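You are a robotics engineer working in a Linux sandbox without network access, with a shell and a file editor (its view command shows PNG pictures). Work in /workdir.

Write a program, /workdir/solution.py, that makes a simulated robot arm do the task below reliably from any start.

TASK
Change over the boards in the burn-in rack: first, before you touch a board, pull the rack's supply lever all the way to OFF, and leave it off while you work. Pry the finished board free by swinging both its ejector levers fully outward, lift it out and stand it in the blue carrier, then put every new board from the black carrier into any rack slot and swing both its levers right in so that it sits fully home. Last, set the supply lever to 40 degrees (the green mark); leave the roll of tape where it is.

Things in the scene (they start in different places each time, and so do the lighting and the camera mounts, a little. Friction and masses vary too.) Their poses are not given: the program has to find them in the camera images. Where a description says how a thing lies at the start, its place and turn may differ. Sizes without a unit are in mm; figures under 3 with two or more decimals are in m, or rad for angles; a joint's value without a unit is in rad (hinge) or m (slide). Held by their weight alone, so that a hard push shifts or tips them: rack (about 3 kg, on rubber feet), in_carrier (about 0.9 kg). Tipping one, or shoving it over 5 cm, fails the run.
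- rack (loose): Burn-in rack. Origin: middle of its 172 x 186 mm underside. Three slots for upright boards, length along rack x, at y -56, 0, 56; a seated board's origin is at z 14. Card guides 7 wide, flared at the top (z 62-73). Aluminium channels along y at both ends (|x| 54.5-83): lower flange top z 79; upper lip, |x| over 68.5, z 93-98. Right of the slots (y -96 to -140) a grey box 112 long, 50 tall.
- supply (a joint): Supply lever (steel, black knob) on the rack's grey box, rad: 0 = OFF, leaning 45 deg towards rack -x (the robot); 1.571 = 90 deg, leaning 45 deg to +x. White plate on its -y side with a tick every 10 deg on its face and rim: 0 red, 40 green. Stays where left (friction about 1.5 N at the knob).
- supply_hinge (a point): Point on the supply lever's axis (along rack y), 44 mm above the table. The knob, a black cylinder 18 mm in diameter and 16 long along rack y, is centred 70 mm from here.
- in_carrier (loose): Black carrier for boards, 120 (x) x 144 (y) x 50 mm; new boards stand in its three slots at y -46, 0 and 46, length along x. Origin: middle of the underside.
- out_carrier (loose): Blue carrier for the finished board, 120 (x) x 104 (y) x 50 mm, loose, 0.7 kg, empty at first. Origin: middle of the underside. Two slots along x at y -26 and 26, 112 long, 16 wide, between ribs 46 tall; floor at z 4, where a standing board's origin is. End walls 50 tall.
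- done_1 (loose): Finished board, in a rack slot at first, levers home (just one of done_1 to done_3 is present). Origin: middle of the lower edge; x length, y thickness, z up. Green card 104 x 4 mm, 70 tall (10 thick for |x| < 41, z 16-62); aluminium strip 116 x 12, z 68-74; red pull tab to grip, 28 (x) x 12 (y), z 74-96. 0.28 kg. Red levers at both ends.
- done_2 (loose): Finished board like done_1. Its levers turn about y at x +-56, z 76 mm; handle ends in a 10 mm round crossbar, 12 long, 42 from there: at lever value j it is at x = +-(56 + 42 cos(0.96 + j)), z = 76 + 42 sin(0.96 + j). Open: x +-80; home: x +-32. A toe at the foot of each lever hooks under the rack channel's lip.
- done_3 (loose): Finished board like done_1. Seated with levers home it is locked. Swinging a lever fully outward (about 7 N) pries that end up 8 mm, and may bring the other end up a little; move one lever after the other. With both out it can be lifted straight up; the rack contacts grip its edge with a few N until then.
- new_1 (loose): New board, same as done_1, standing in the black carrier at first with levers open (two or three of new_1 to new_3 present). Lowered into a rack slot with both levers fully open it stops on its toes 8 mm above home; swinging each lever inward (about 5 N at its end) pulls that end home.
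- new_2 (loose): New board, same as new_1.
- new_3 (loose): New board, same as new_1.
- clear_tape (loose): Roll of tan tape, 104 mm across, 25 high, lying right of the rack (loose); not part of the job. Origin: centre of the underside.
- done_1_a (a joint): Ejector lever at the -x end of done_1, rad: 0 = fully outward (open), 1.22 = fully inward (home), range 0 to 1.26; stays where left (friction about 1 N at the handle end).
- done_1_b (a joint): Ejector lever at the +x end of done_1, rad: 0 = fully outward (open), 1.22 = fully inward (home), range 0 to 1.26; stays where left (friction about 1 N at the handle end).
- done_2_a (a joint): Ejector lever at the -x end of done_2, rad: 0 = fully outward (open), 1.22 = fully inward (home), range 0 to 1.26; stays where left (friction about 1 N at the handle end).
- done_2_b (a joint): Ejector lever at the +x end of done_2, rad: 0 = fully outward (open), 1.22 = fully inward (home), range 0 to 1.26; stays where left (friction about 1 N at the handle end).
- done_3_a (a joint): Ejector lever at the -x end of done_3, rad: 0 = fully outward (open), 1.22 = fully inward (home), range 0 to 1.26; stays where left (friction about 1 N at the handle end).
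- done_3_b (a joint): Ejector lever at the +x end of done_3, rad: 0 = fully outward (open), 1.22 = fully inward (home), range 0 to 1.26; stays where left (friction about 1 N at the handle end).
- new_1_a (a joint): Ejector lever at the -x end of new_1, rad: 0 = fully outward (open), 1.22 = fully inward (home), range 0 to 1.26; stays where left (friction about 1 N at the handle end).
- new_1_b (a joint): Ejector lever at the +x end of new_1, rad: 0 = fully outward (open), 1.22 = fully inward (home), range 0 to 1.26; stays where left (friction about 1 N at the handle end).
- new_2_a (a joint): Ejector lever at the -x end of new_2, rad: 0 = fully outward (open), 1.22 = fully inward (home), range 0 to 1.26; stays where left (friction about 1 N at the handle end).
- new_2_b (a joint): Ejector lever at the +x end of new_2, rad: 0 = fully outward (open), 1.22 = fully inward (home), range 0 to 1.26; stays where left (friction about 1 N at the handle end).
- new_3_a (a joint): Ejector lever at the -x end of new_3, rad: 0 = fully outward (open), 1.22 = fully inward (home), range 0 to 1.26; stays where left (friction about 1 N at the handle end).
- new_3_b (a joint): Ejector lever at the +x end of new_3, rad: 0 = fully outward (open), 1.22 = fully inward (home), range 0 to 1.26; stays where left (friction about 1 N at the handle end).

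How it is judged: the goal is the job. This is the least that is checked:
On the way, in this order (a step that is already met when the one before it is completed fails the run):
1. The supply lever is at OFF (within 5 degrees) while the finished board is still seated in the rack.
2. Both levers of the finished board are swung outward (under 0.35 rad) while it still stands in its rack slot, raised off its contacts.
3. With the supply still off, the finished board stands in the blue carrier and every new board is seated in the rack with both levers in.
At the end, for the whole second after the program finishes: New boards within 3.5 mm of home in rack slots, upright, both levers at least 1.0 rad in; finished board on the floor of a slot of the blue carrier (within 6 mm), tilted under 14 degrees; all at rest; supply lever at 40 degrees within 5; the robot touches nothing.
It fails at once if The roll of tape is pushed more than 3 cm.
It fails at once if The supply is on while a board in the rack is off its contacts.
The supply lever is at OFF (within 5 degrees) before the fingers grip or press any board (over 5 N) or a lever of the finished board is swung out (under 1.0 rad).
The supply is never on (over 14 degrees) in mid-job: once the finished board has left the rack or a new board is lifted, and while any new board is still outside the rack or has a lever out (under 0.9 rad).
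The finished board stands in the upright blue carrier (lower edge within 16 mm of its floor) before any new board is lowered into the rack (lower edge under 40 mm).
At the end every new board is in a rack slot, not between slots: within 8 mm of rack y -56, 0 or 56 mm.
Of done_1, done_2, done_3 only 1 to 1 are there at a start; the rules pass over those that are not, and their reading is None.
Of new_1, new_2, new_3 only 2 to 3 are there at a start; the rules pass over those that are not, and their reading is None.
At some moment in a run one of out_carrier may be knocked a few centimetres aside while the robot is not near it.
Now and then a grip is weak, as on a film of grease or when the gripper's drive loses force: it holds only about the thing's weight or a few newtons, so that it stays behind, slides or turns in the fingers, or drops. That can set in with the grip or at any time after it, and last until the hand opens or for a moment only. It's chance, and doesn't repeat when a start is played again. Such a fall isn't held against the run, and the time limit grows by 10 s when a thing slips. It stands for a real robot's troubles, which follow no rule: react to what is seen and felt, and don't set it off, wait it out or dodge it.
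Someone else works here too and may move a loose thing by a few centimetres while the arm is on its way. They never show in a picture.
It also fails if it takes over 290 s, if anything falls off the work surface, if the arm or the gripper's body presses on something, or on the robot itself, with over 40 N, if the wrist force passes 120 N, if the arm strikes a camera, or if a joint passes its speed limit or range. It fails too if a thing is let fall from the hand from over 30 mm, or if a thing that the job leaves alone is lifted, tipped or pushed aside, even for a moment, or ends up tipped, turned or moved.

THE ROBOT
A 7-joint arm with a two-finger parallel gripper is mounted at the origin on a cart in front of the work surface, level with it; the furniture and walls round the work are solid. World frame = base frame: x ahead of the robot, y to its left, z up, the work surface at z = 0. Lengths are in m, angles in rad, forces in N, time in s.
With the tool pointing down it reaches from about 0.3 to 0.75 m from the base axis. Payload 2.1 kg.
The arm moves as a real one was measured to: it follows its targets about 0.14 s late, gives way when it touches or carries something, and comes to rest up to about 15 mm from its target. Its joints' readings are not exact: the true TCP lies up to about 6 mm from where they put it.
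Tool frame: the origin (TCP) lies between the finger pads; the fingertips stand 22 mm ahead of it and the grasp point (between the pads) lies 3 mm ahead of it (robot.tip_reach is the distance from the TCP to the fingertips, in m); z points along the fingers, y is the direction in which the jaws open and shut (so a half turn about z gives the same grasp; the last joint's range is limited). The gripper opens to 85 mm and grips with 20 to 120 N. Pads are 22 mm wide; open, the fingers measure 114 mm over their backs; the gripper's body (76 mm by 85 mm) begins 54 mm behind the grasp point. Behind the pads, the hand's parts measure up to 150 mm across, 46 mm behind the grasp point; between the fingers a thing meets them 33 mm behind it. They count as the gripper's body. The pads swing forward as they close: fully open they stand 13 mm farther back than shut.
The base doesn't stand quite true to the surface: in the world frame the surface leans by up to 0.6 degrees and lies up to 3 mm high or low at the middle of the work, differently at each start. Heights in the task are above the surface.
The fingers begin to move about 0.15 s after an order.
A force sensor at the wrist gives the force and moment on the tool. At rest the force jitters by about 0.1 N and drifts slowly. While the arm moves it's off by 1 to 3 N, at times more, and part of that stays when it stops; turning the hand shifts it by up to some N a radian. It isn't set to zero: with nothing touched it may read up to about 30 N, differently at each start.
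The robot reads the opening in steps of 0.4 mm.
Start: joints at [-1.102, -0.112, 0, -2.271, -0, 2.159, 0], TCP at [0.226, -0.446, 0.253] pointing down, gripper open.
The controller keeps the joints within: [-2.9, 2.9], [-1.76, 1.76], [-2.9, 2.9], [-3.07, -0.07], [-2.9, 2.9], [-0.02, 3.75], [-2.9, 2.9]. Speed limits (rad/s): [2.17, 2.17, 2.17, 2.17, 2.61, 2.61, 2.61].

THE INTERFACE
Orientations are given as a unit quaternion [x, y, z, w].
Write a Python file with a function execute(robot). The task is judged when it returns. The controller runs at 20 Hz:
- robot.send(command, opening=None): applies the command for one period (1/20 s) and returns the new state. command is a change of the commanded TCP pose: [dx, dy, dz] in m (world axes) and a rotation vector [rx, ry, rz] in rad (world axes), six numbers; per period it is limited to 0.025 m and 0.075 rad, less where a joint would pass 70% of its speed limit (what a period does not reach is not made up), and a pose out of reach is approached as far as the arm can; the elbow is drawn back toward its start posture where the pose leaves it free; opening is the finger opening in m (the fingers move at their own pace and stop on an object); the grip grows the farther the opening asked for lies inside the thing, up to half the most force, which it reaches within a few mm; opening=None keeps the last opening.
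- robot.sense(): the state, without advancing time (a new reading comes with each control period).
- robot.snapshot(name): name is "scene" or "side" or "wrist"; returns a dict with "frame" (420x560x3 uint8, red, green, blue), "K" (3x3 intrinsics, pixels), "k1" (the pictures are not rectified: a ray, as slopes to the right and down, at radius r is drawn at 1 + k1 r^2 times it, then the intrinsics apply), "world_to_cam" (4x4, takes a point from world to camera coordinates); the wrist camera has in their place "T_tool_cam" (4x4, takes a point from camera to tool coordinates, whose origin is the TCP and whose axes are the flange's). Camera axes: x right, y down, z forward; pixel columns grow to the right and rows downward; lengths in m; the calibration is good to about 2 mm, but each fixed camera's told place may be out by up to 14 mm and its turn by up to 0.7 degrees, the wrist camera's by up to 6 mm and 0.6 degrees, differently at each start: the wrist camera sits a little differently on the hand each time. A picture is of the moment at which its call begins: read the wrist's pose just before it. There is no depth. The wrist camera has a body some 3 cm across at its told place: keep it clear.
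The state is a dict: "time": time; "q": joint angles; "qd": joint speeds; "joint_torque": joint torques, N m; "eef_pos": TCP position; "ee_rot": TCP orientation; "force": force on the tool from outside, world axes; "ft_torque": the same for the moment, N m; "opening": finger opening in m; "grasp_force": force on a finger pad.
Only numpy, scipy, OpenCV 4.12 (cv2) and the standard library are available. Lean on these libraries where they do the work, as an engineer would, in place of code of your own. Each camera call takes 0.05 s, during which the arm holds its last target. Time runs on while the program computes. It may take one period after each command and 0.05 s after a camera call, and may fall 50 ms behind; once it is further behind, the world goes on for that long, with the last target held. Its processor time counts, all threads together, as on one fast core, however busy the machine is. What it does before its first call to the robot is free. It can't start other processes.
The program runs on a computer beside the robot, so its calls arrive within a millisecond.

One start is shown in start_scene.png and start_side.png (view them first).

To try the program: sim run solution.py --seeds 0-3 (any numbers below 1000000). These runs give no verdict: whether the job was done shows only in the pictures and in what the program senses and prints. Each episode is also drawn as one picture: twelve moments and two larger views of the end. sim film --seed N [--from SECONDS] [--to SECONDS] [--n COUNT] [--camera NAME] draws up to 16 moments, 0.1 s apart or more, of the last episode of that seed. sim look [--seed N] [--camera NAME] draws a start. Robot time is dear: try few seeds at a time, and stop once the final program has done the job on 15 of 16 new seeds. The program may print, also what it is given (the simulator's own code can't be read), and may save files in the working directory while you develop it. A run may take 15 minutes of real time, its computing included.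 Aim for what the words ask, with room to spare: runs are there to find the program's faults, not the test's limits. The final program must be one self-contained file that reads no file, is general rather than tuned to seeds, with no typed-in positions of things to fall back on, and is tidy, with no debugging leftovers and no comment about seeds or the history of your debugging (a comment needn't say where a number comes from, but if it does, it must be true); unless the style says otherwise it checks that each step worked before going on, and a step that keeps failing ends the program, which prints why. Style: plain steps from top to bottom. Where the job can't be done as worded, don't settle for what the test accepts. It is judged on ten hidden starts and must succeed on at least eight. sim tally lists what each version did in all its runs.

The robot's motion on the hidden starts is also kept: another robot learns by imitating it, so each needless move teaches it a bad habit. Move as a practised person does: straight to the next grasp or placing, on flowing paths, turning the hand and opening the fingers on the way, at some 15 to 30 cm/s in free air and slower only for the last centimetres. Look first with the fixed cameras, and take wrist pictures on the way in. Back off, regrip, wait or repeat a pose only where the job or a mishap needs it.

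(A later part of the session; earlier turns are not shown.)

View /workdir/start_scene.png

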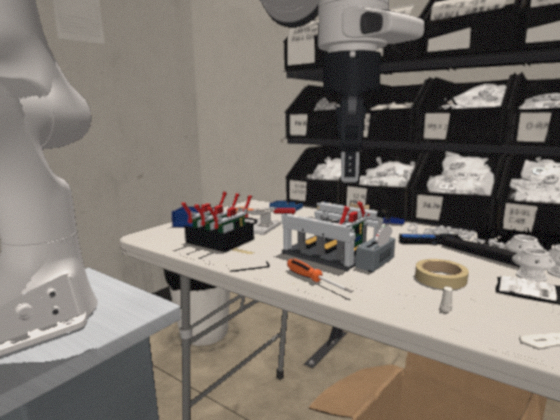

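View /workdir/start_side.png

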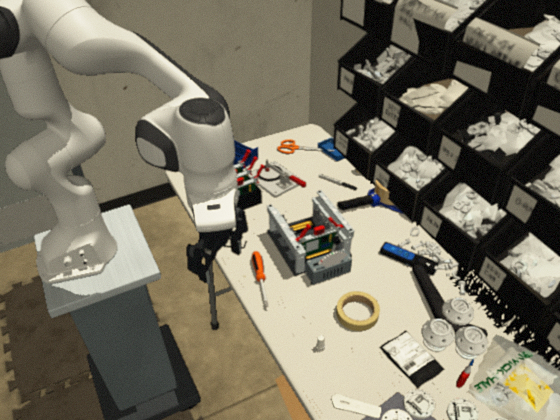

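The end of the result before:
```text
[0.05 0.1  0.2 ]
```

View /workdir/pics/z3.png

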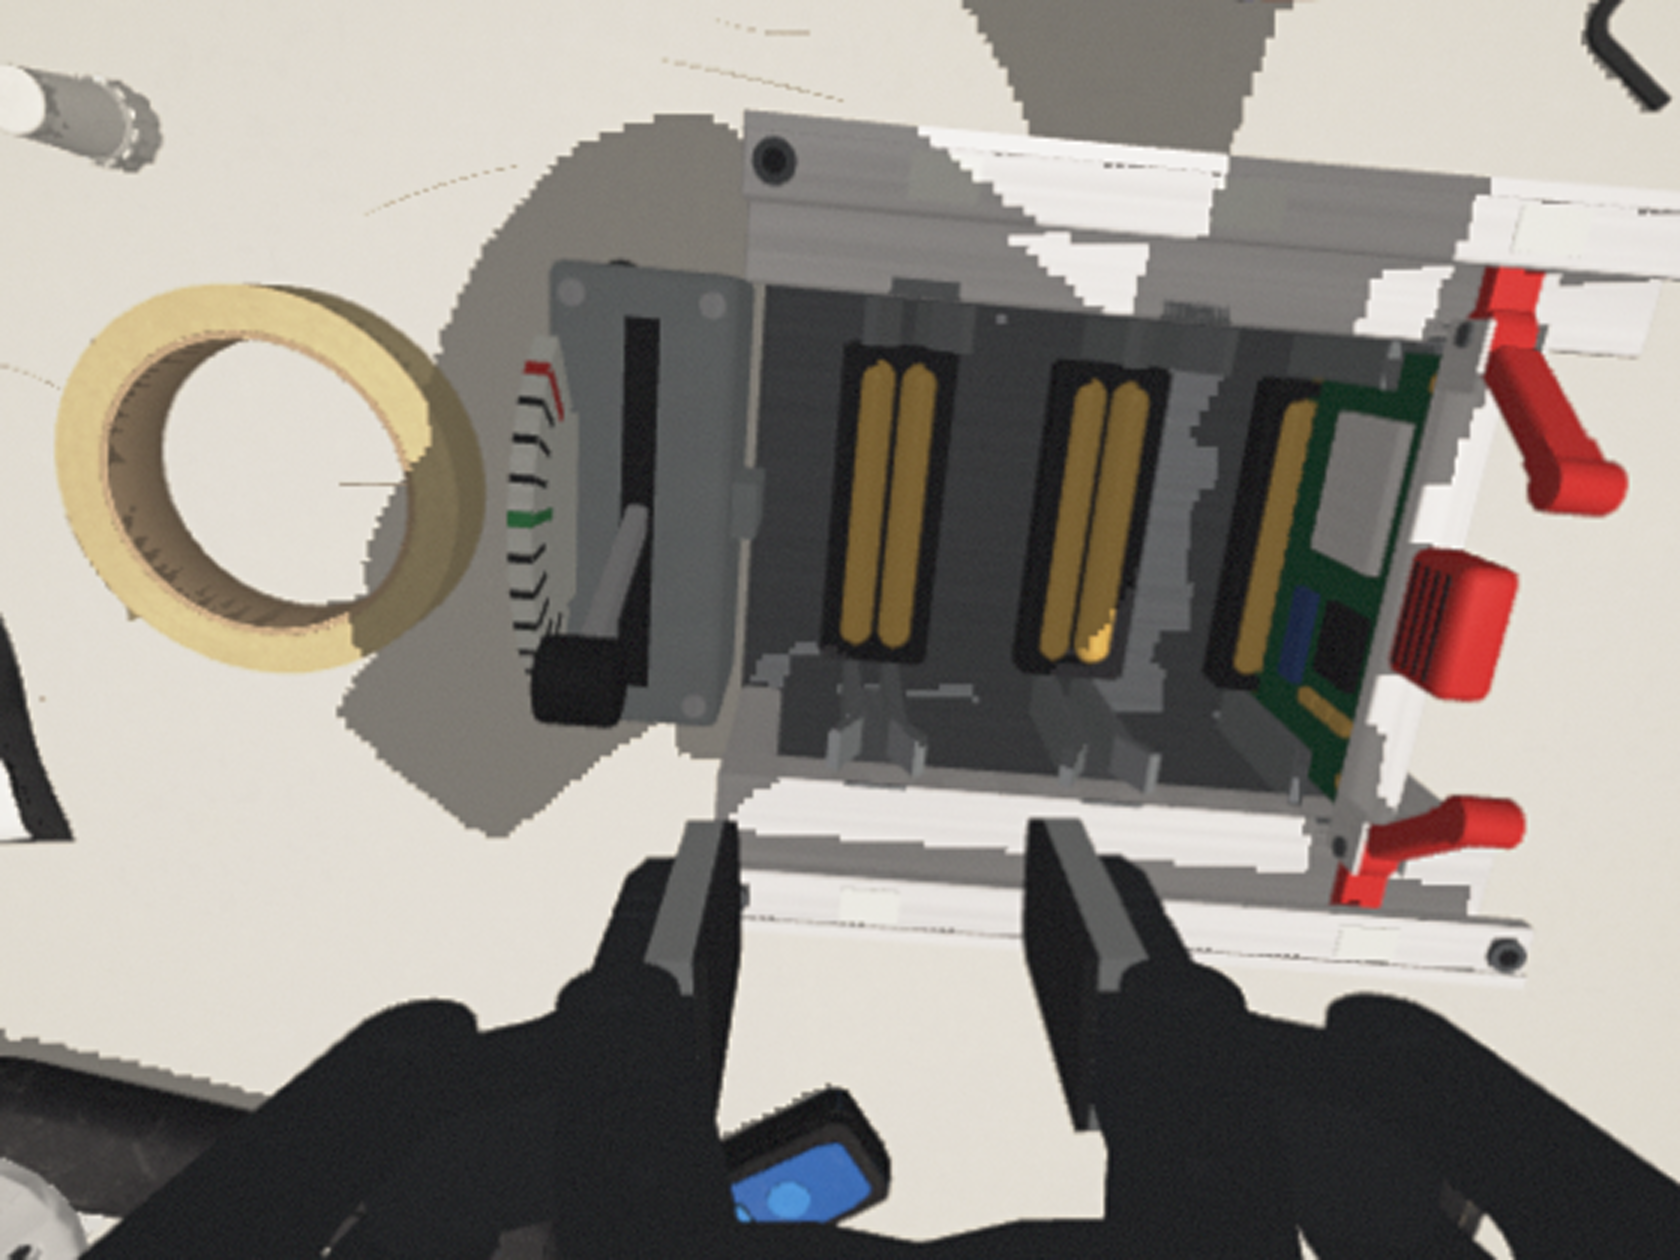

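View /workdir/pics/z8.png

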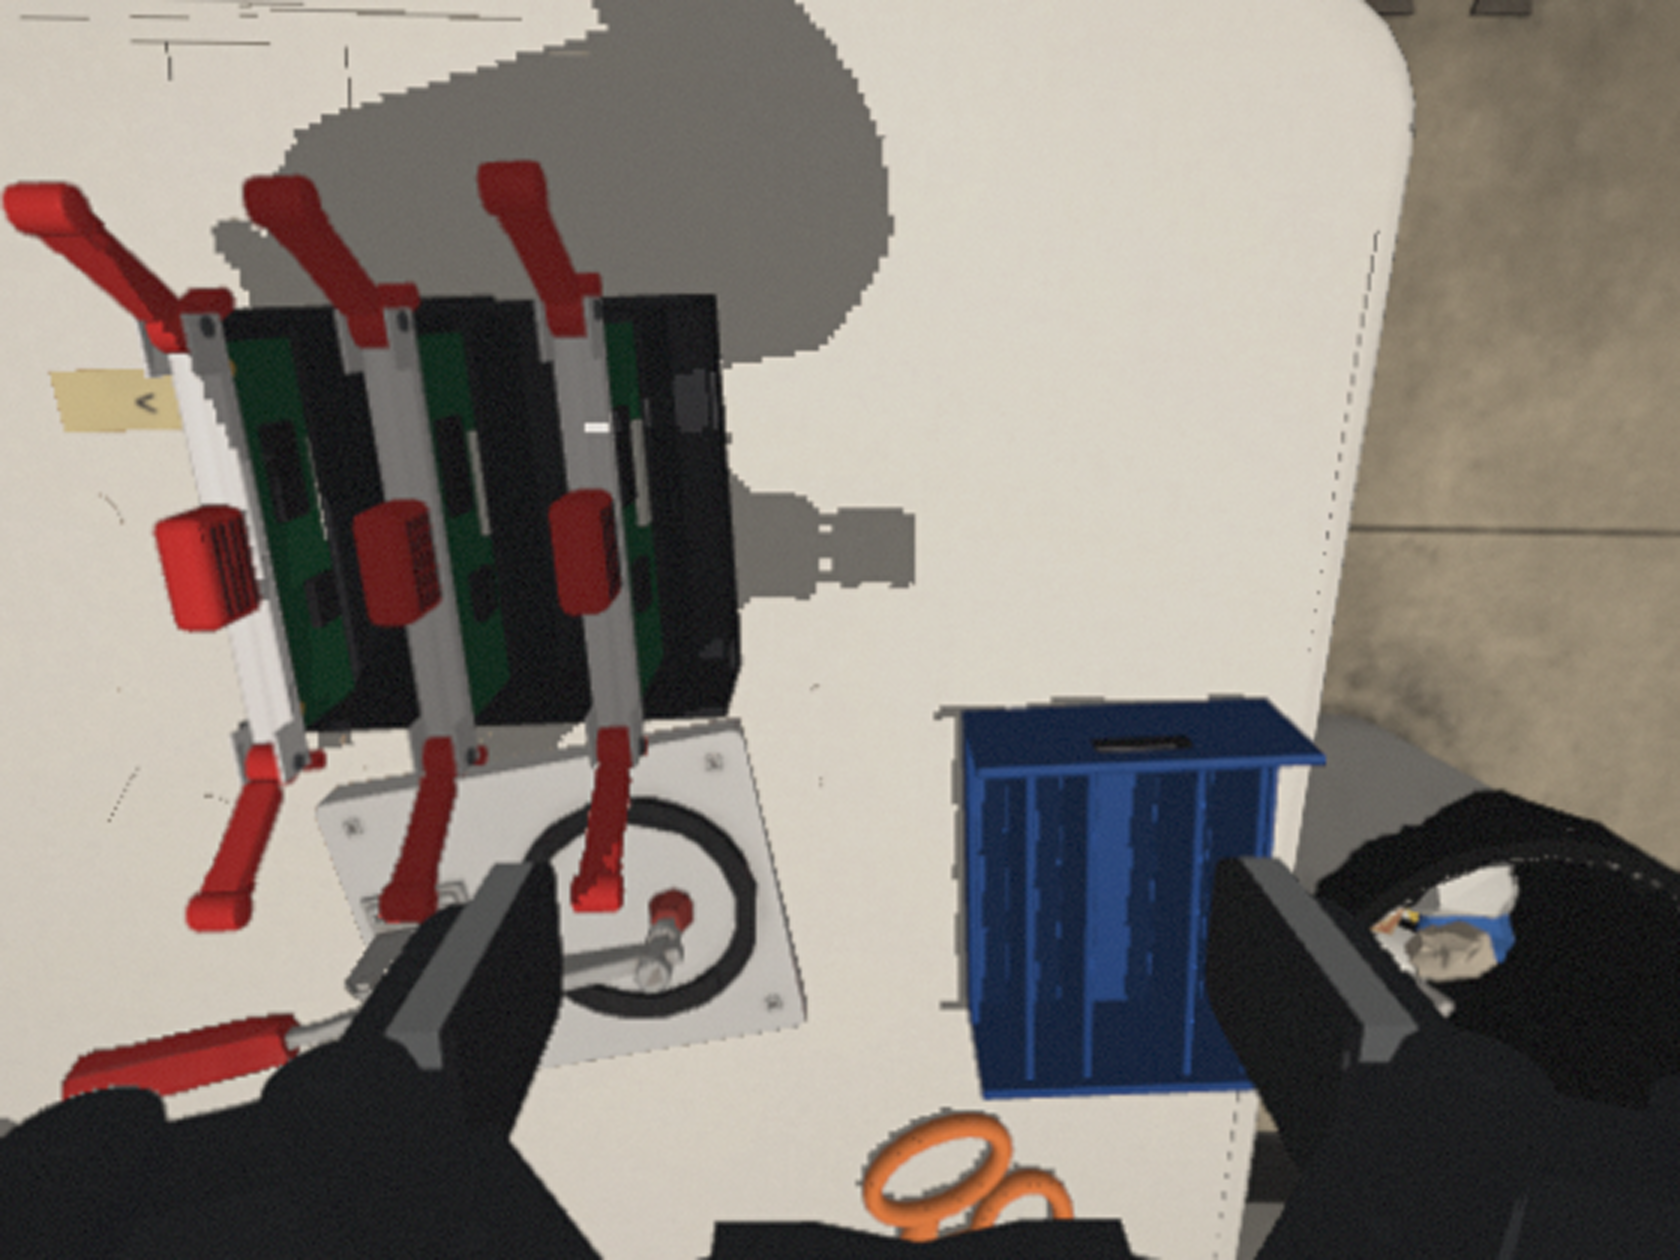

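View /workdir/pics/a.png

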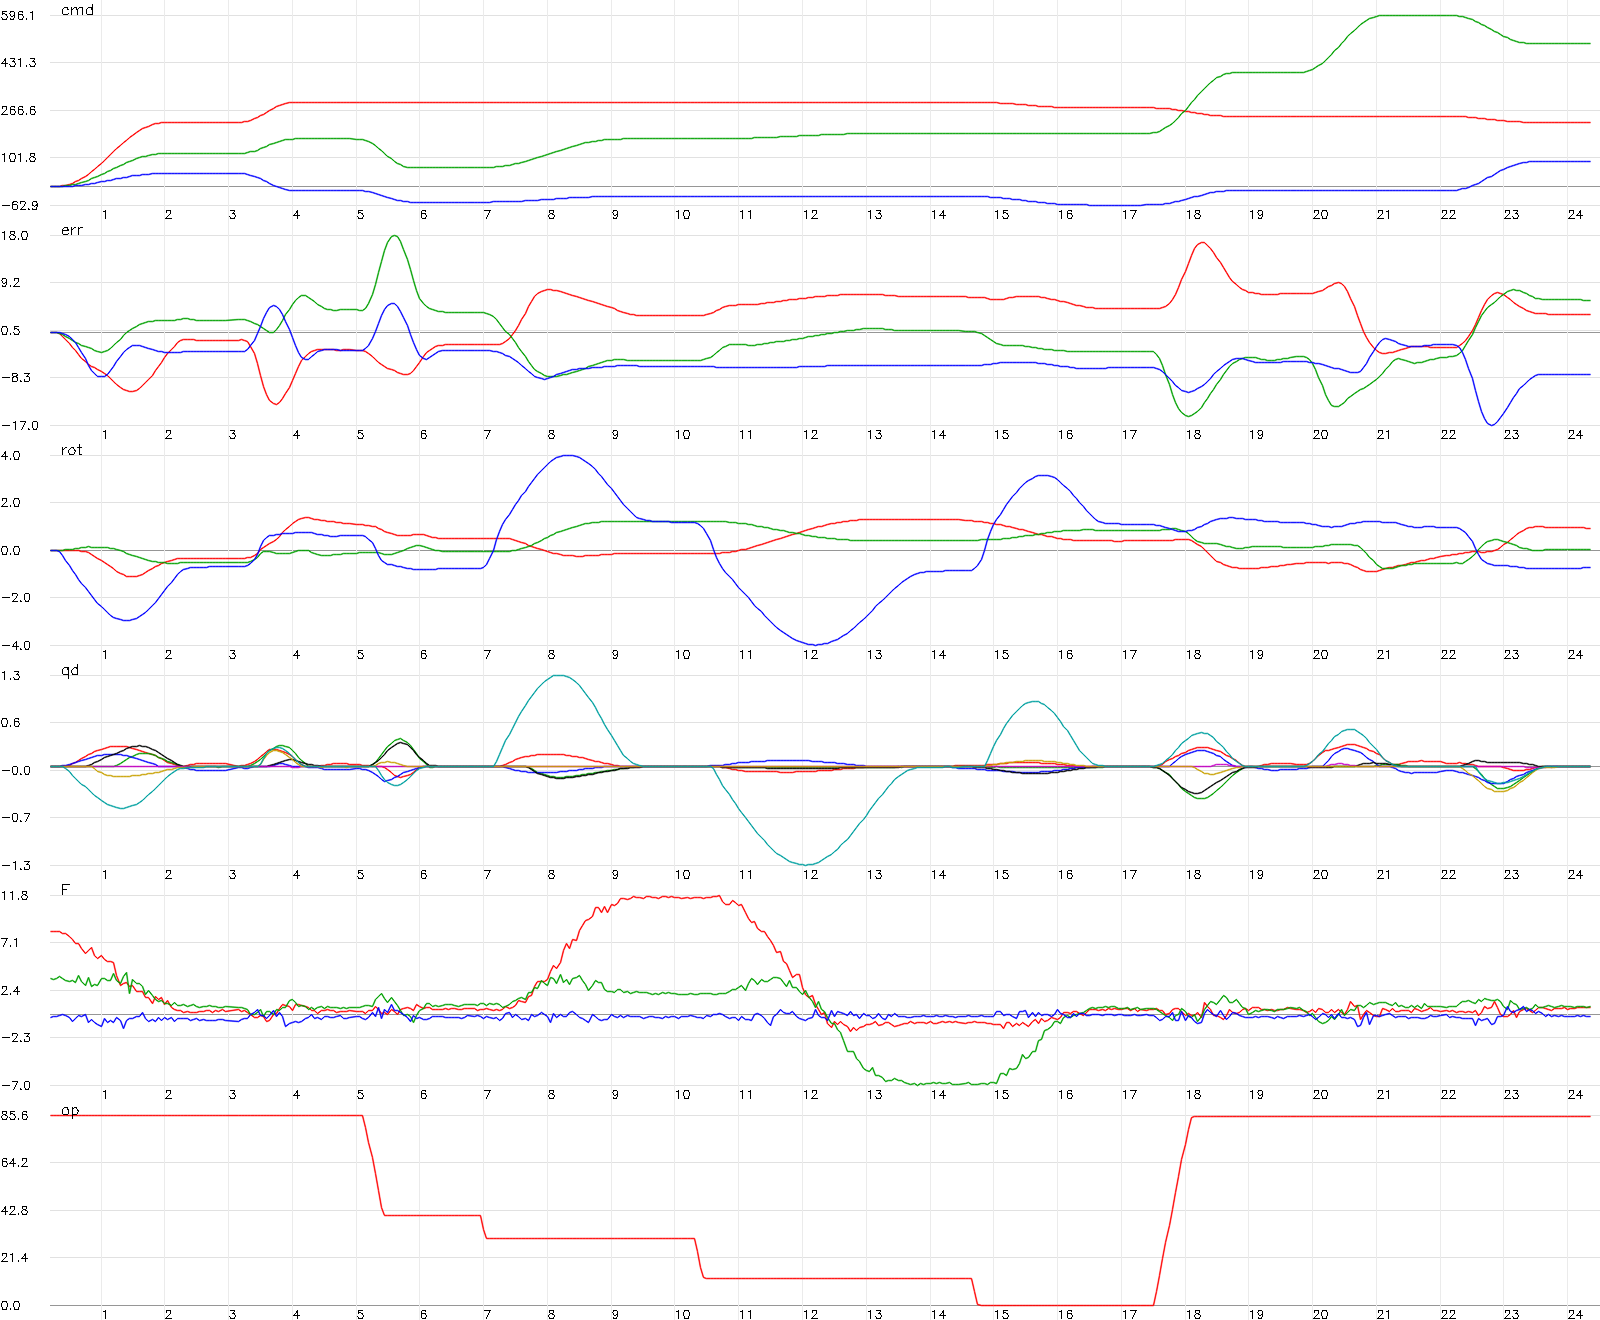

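```bash
cd /workdir; cat > dev/probe2.py <<'E'
import pickle,glob
def execute(robot):
    out={n:robot.snapshot(n) for n in ['scene','side','wrist']}; out['s']=robot.sense()
    pickle.dump(out,open(f"/workdir/data/f_{abs(hash(float(out['wrist']['k1'])))%100000}.pkl",'wb'))
E
sim run dev/probe2.py --seeds 0-11 | tail -3; ls -tr data
cat > dev/a.py <<'E'
import pickle,glob,os,numpy as np,cv2
fs=sorted(glob.glob('data/f_*.pkl'),key=os.path.getmtime)
D=[pickle.load(open(f,'rb')) for f in fs]
for n,(a,b,c,d) in dict(scene=(160,310,90,480),side=(100,330,130,420)).items():
    fr=[cv2.resize(x[n]['frame'][a:b,c:d,::-1],None,fx=1.6,fy=1.6,interpolation=cv2.INTER_CUBIC) for x in D]
    k=3 if n=='scene' else 4
    cv2.imwrite(f'pics/{n}.png',np.vstack([np.hstack(fr[i:i+k]) for i in range(0,12,k)]))
for x in D: print(np.round(x['wrist']['T_tool_cam'][:3,3]*1e3,1),np.round(x['wrist']['T_tool_cam'][:3,2],3),x['wrist']['K'][0,0].round(1),round(x['wrist']['k1'],3),x['s']['eef_pos'].round(3))
E
python3 dev/a.py
```

View /workdir/pics/scene.png

View /workdir/pics/side.png

```text
seed 11: ran (1.45 s)
  peaks (forces smoothed over 0.04 s; joint_speed as a share of its limit): {'wrist_N': 0.05, 'joint_speed': 0.0}
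12 run
p0.pkl
s0.pkl
f_29168.pkl
Traceback (most recent call last):
  File "/workdir/dev/a.py", line 7, in <module>
    cv2.imwrite(f'pics/{n}.png',np.vstack([np.hstack(fr[i:i+k]) for i in range(0,12,k)]))
                                           ~~~~~~~~~^^^^^^^^^^^
ValueError: need at least one array to concatenate
```

```text
The path /workdir/pics/scene.png does not exist. Please provide a valid path.
```

```text
The path /workdir/pics/side.png does not exist. Please provide a valid path.
```

```bash
cd /workdir; rm data/f_*; cat > dev/probe2.py <<'E'
import pickle,time
def execute(robot):
    out={n:robot.snapshot(n) for n in ['scene','side','wrist']}; out['s']=robot.sense()
    key=int(abs(out['side']['world_to_cam'][0,3])*1e7)%100000
    pickle.dump(out,open(f"/workdir/data/f_{key}.pkl",'wb'))
E
sim run dev/probe2.py --seeds 0-11 | tail -1; ls -tr data; python3 dev/a.py
```

View /workdir/pics/scene.png

View /workdir/pics/side.png

```text
12 run
p0.pkl
s0.pkl
f_78015.pkl
f_21729.pkl
f_79550.pkl
f_20337.pkl
f_46418.pkl
f_41229.pkl
f_0.pkl
f_51353.pkl
f_93747.pkl
f_54678.pkl
f_37531.pkl
f_52992.pkl
[ -72.5    3.3 -121.3] [ 0.287 -0.001  0.958] 365.4 0.028 [ 0.226 -0.446  0.253]
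[ -72.5    3.3 -121.3] [ 0.287 -0.001  0.958] 365.4 0.028 [ 0.226 -0.446  0.253]
[ -72.5    3.3 -121.3] [ 0.287 -0.001  0.958] 365.4 0.028 [ 0.226 -0.446  0.253]
[ -72.5    3.3 -121.3] [ 0.287 -0.001  0.958] 365.4 0.028 [ 0.226 -0.446  0.253]
[ -72.5    3.3 -121.3] [ 0.287 -0.001  0.958] 365.4 0.028 [ 0.226 -0.446  0.253]
[ -72.5    3.3 -121.3] [ 0.287 -0.001  0.958] 365.4 0.028 [ 0.226 -0.446  0.253]
[ -72.5    3.3 -121.3] [ 0.287 -0.001  0.958] 365.4 0.028 [ 0.226 -0.446  0.253]
[ -72.5    3.3 -121.3] [ 0.287 -0.001  0.958] 365.4 0.028 [ 0.226 -0.446  0.253]
[ -72.5    3.3 -121.3] [ 0.287 -0.001  0.958] 365.4 0.028 [ 0.226 -0.446  0.253]
[ -72.5    3.3 -121.3] [ 0.287 -0.001  0.958] 365.4 0.028 [ 0.226 -0.446  0.253]
[ -72.5    3.3 -121.3] [ 0.287 -0.001  0.958] 365.4 0.028 [ 0.226 -0.446  0.253]
[ -72.5    3.3 -121.3] [ 0.287 -0.001  0.958] 365.4 0.028 [ 0.226 -0.446  0.253]
```

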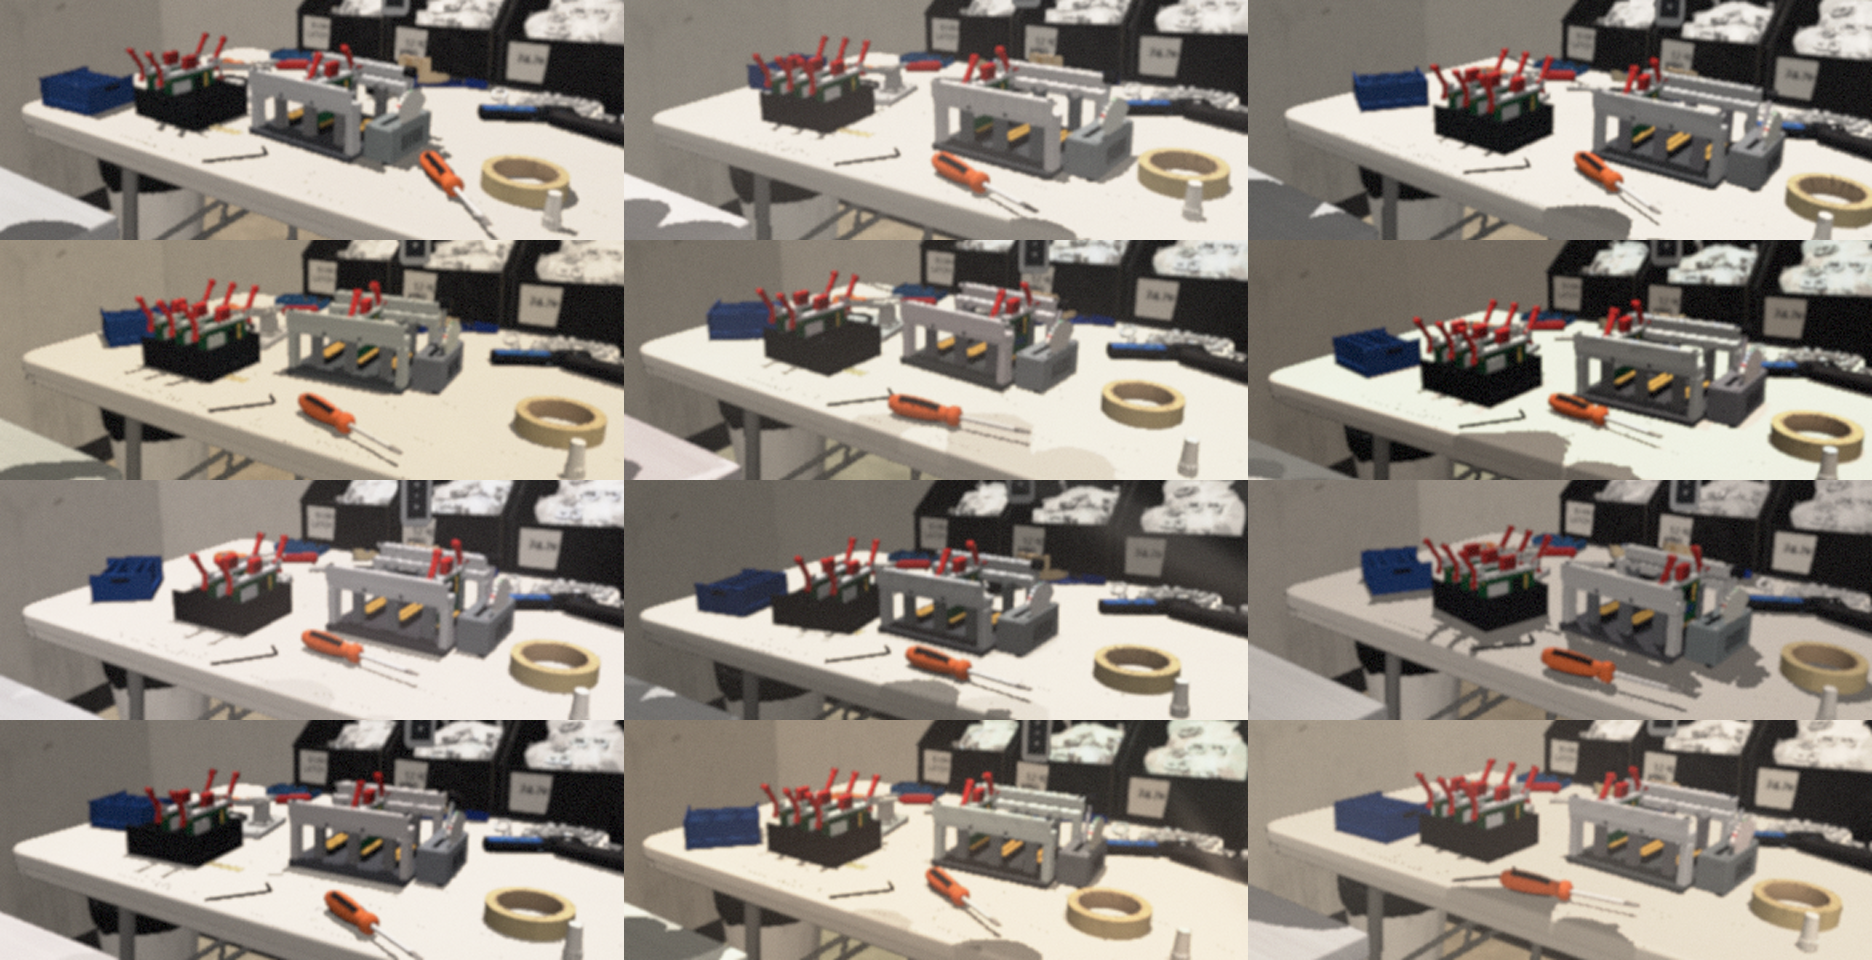

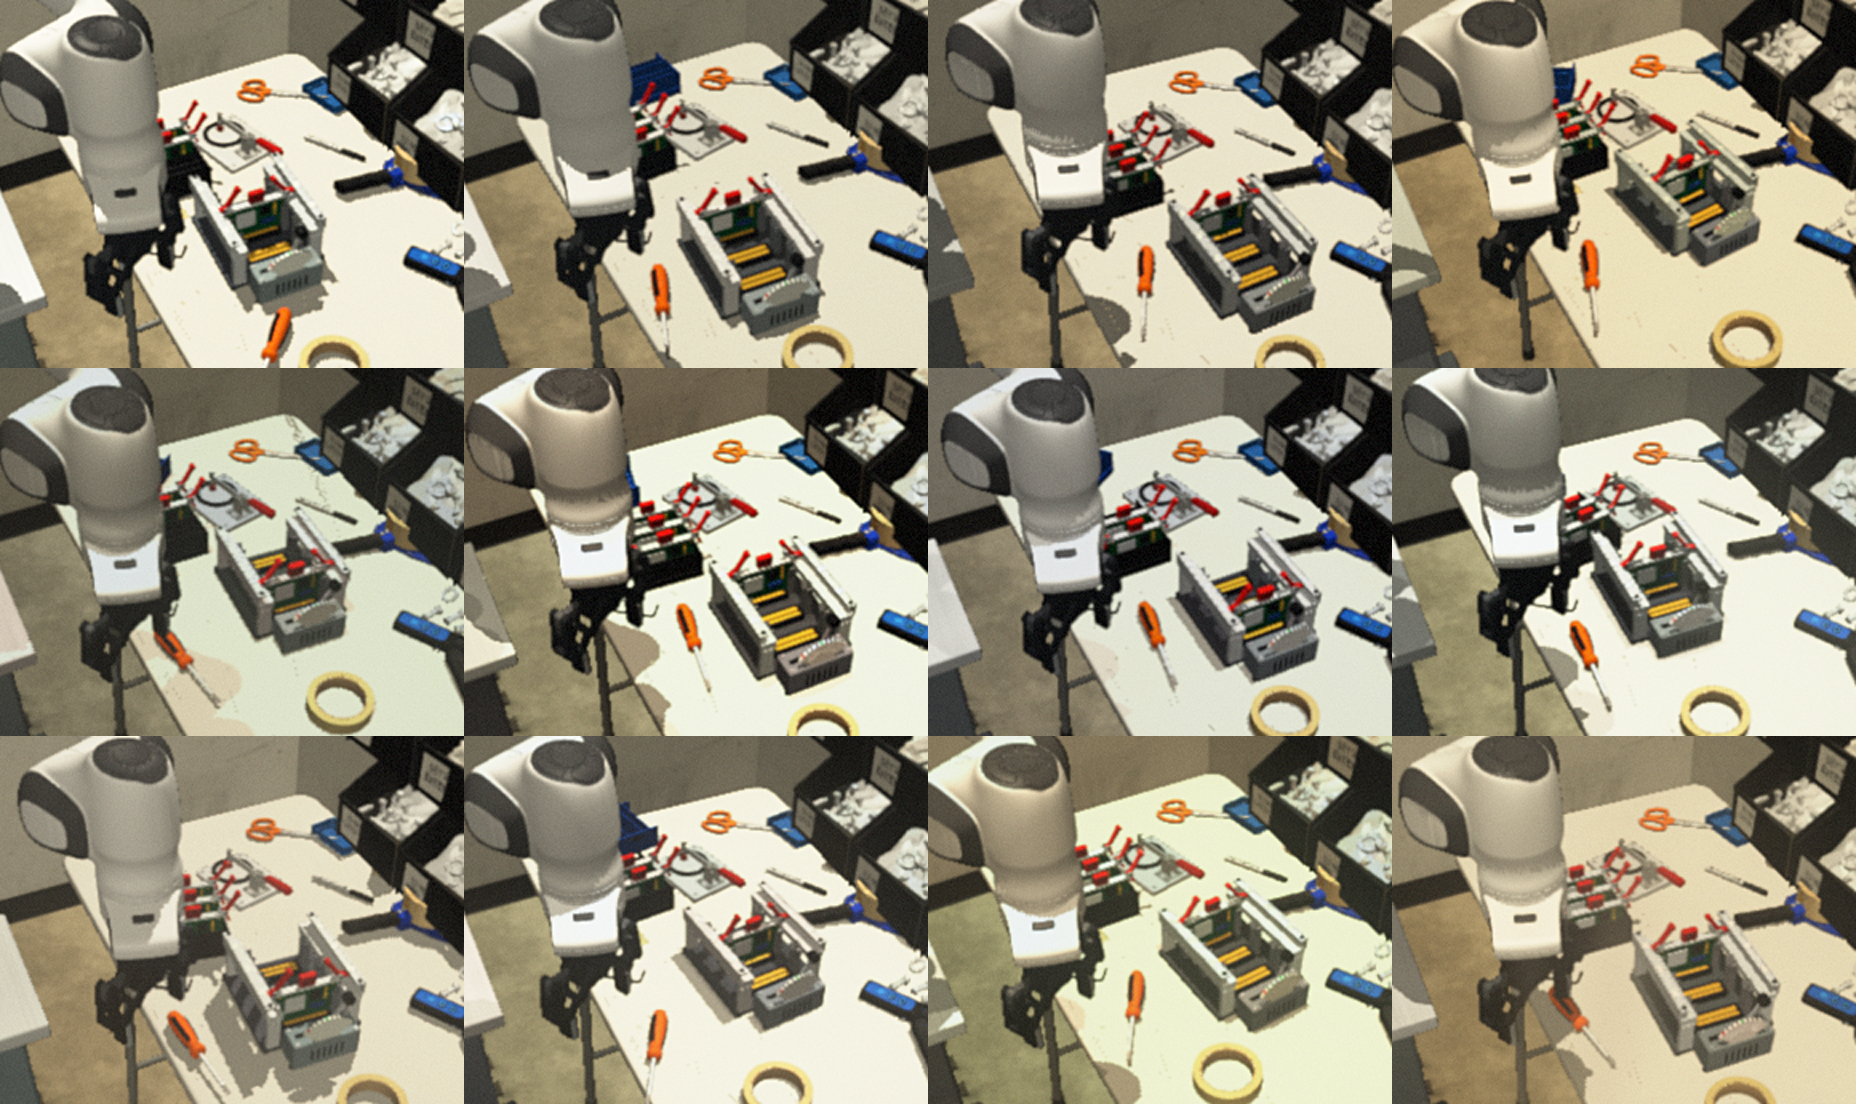

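```bash
cd /workdir; cat > dev/kin.py <<'E'
import numpy as np
DH=[(0,.333,0),(0,0,-1),(0,.316,1),(.0825,0,1),(-.0825,.384,-1),(0,0,1),(.088,0,1)]
def fk(q):
    T=np.eye(4);Ts=[]
    for (a,d,s),t in zip(DH,q):
        ca,sa=(0,s) if s else (1,0); c,n=np.cos(t),np.sin(t)
        T=T@np.array([[c,-n,0,a],[n*ca,c*ca,-sa,-sa*d],[n*sa,c*sa,ca,ca*d],[0,0,0,1]]);Ts.append(T)
    return Ts
def jac(q,p):
    Ts=fk(q); z=np.array([T[:3,2] for T in Ts]);o=np.array([T[:3,3] for T in Ts])
    return np.vstack([np.cross(z,p-o).T,z.T])
E
cat > dev/a.py <<'E'
import pickle,numpy as np
from plot import plot
from kin import *
from scipy.optimize import least_squares
from scipy.spatial.transform import Rotation as R
np.set_printoptions(precision=3,suppress=True,linewidth=150)
pics,log=pickle.load(open('data/s0.pkl','rb'))
S=[l[2] for l in log];t=np.array([s['time'] for s in S])
for s in S[::100]:
    T=fk(s['q'])[-1];print(T[:3,:3].T@(s['eef_pos']-T[:3,3])*1e3,(R.from_matrix(T[:3,:3]).inv()*R.from_quat(s['ee_rot'])).as_rotvec())
c=np.array([l[0] for l in log]);p=np.array([s['eef_pos'] for s in S]);q=np.array([s['q'] for s in S]);qd=np.array([s['qd'] for s in S])
tau=np.array([s['joint_torque'] for s in S])
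e=np.c_[c-p,(R.from_quat([l[1] for l in log])*R.from_quat([s['ee_rot'] for s in S]).inv()).as_rotvec()]
J=np.array([jac(a,b) for a,b in zip(q,p)])
Jf=np.array([jac(a,fk(a)[-1][:3,3]+.107*fk(a)[-1][:3,2]) for a in q])
plot([(f'qd{i}',t,np.c_[np.clip(qd[:,i]*50,-2,2),tau[:,i]-np.median(tau[:,i]) if i not in(1,3) else 0*t]) for i in range(7)],'pics/a.png',H=170)
E
python3 dev/a.py
cat > dev/b.py <<'E'
import pickle,glob,os,numpy as np,cv2
fs=sorted(glob.glob('data/f_*.pkl'),key=os.path.getmtime)
D=[pickle.load(open(f,'rb')) for f in fs]
fr=[cv2.resize(np.hstack([x['wrist']['frame'][265:385,90:200,::-1],x['wrist']['frame'][265:385,370:480,::-1]]),None,fx=2.6,fy=2.6,interpolation=cv2.INTER_CUBIC) for x in D]
cv2.imwrite('pics/b.png',np.vstack([np.hstack(fr[i:i+3]) for i in range(0,12,3)]))
E
python3 dev/b.py
```

View /workdir/pics/a.png

View /workdir/pics/b.png

```text
[ -0.   -0.  258.4] [ 0. -0. -0.]
[  0.   -0.  258.4] [0. 0. 0.]
[ -0.   -0.  258.4] [ 0. -0.  0.]
[  0.   -0.  258.4] [ 0.  0. -0.]
[ -0.   -0.  258.4] [ 0. -0. -0.]
```

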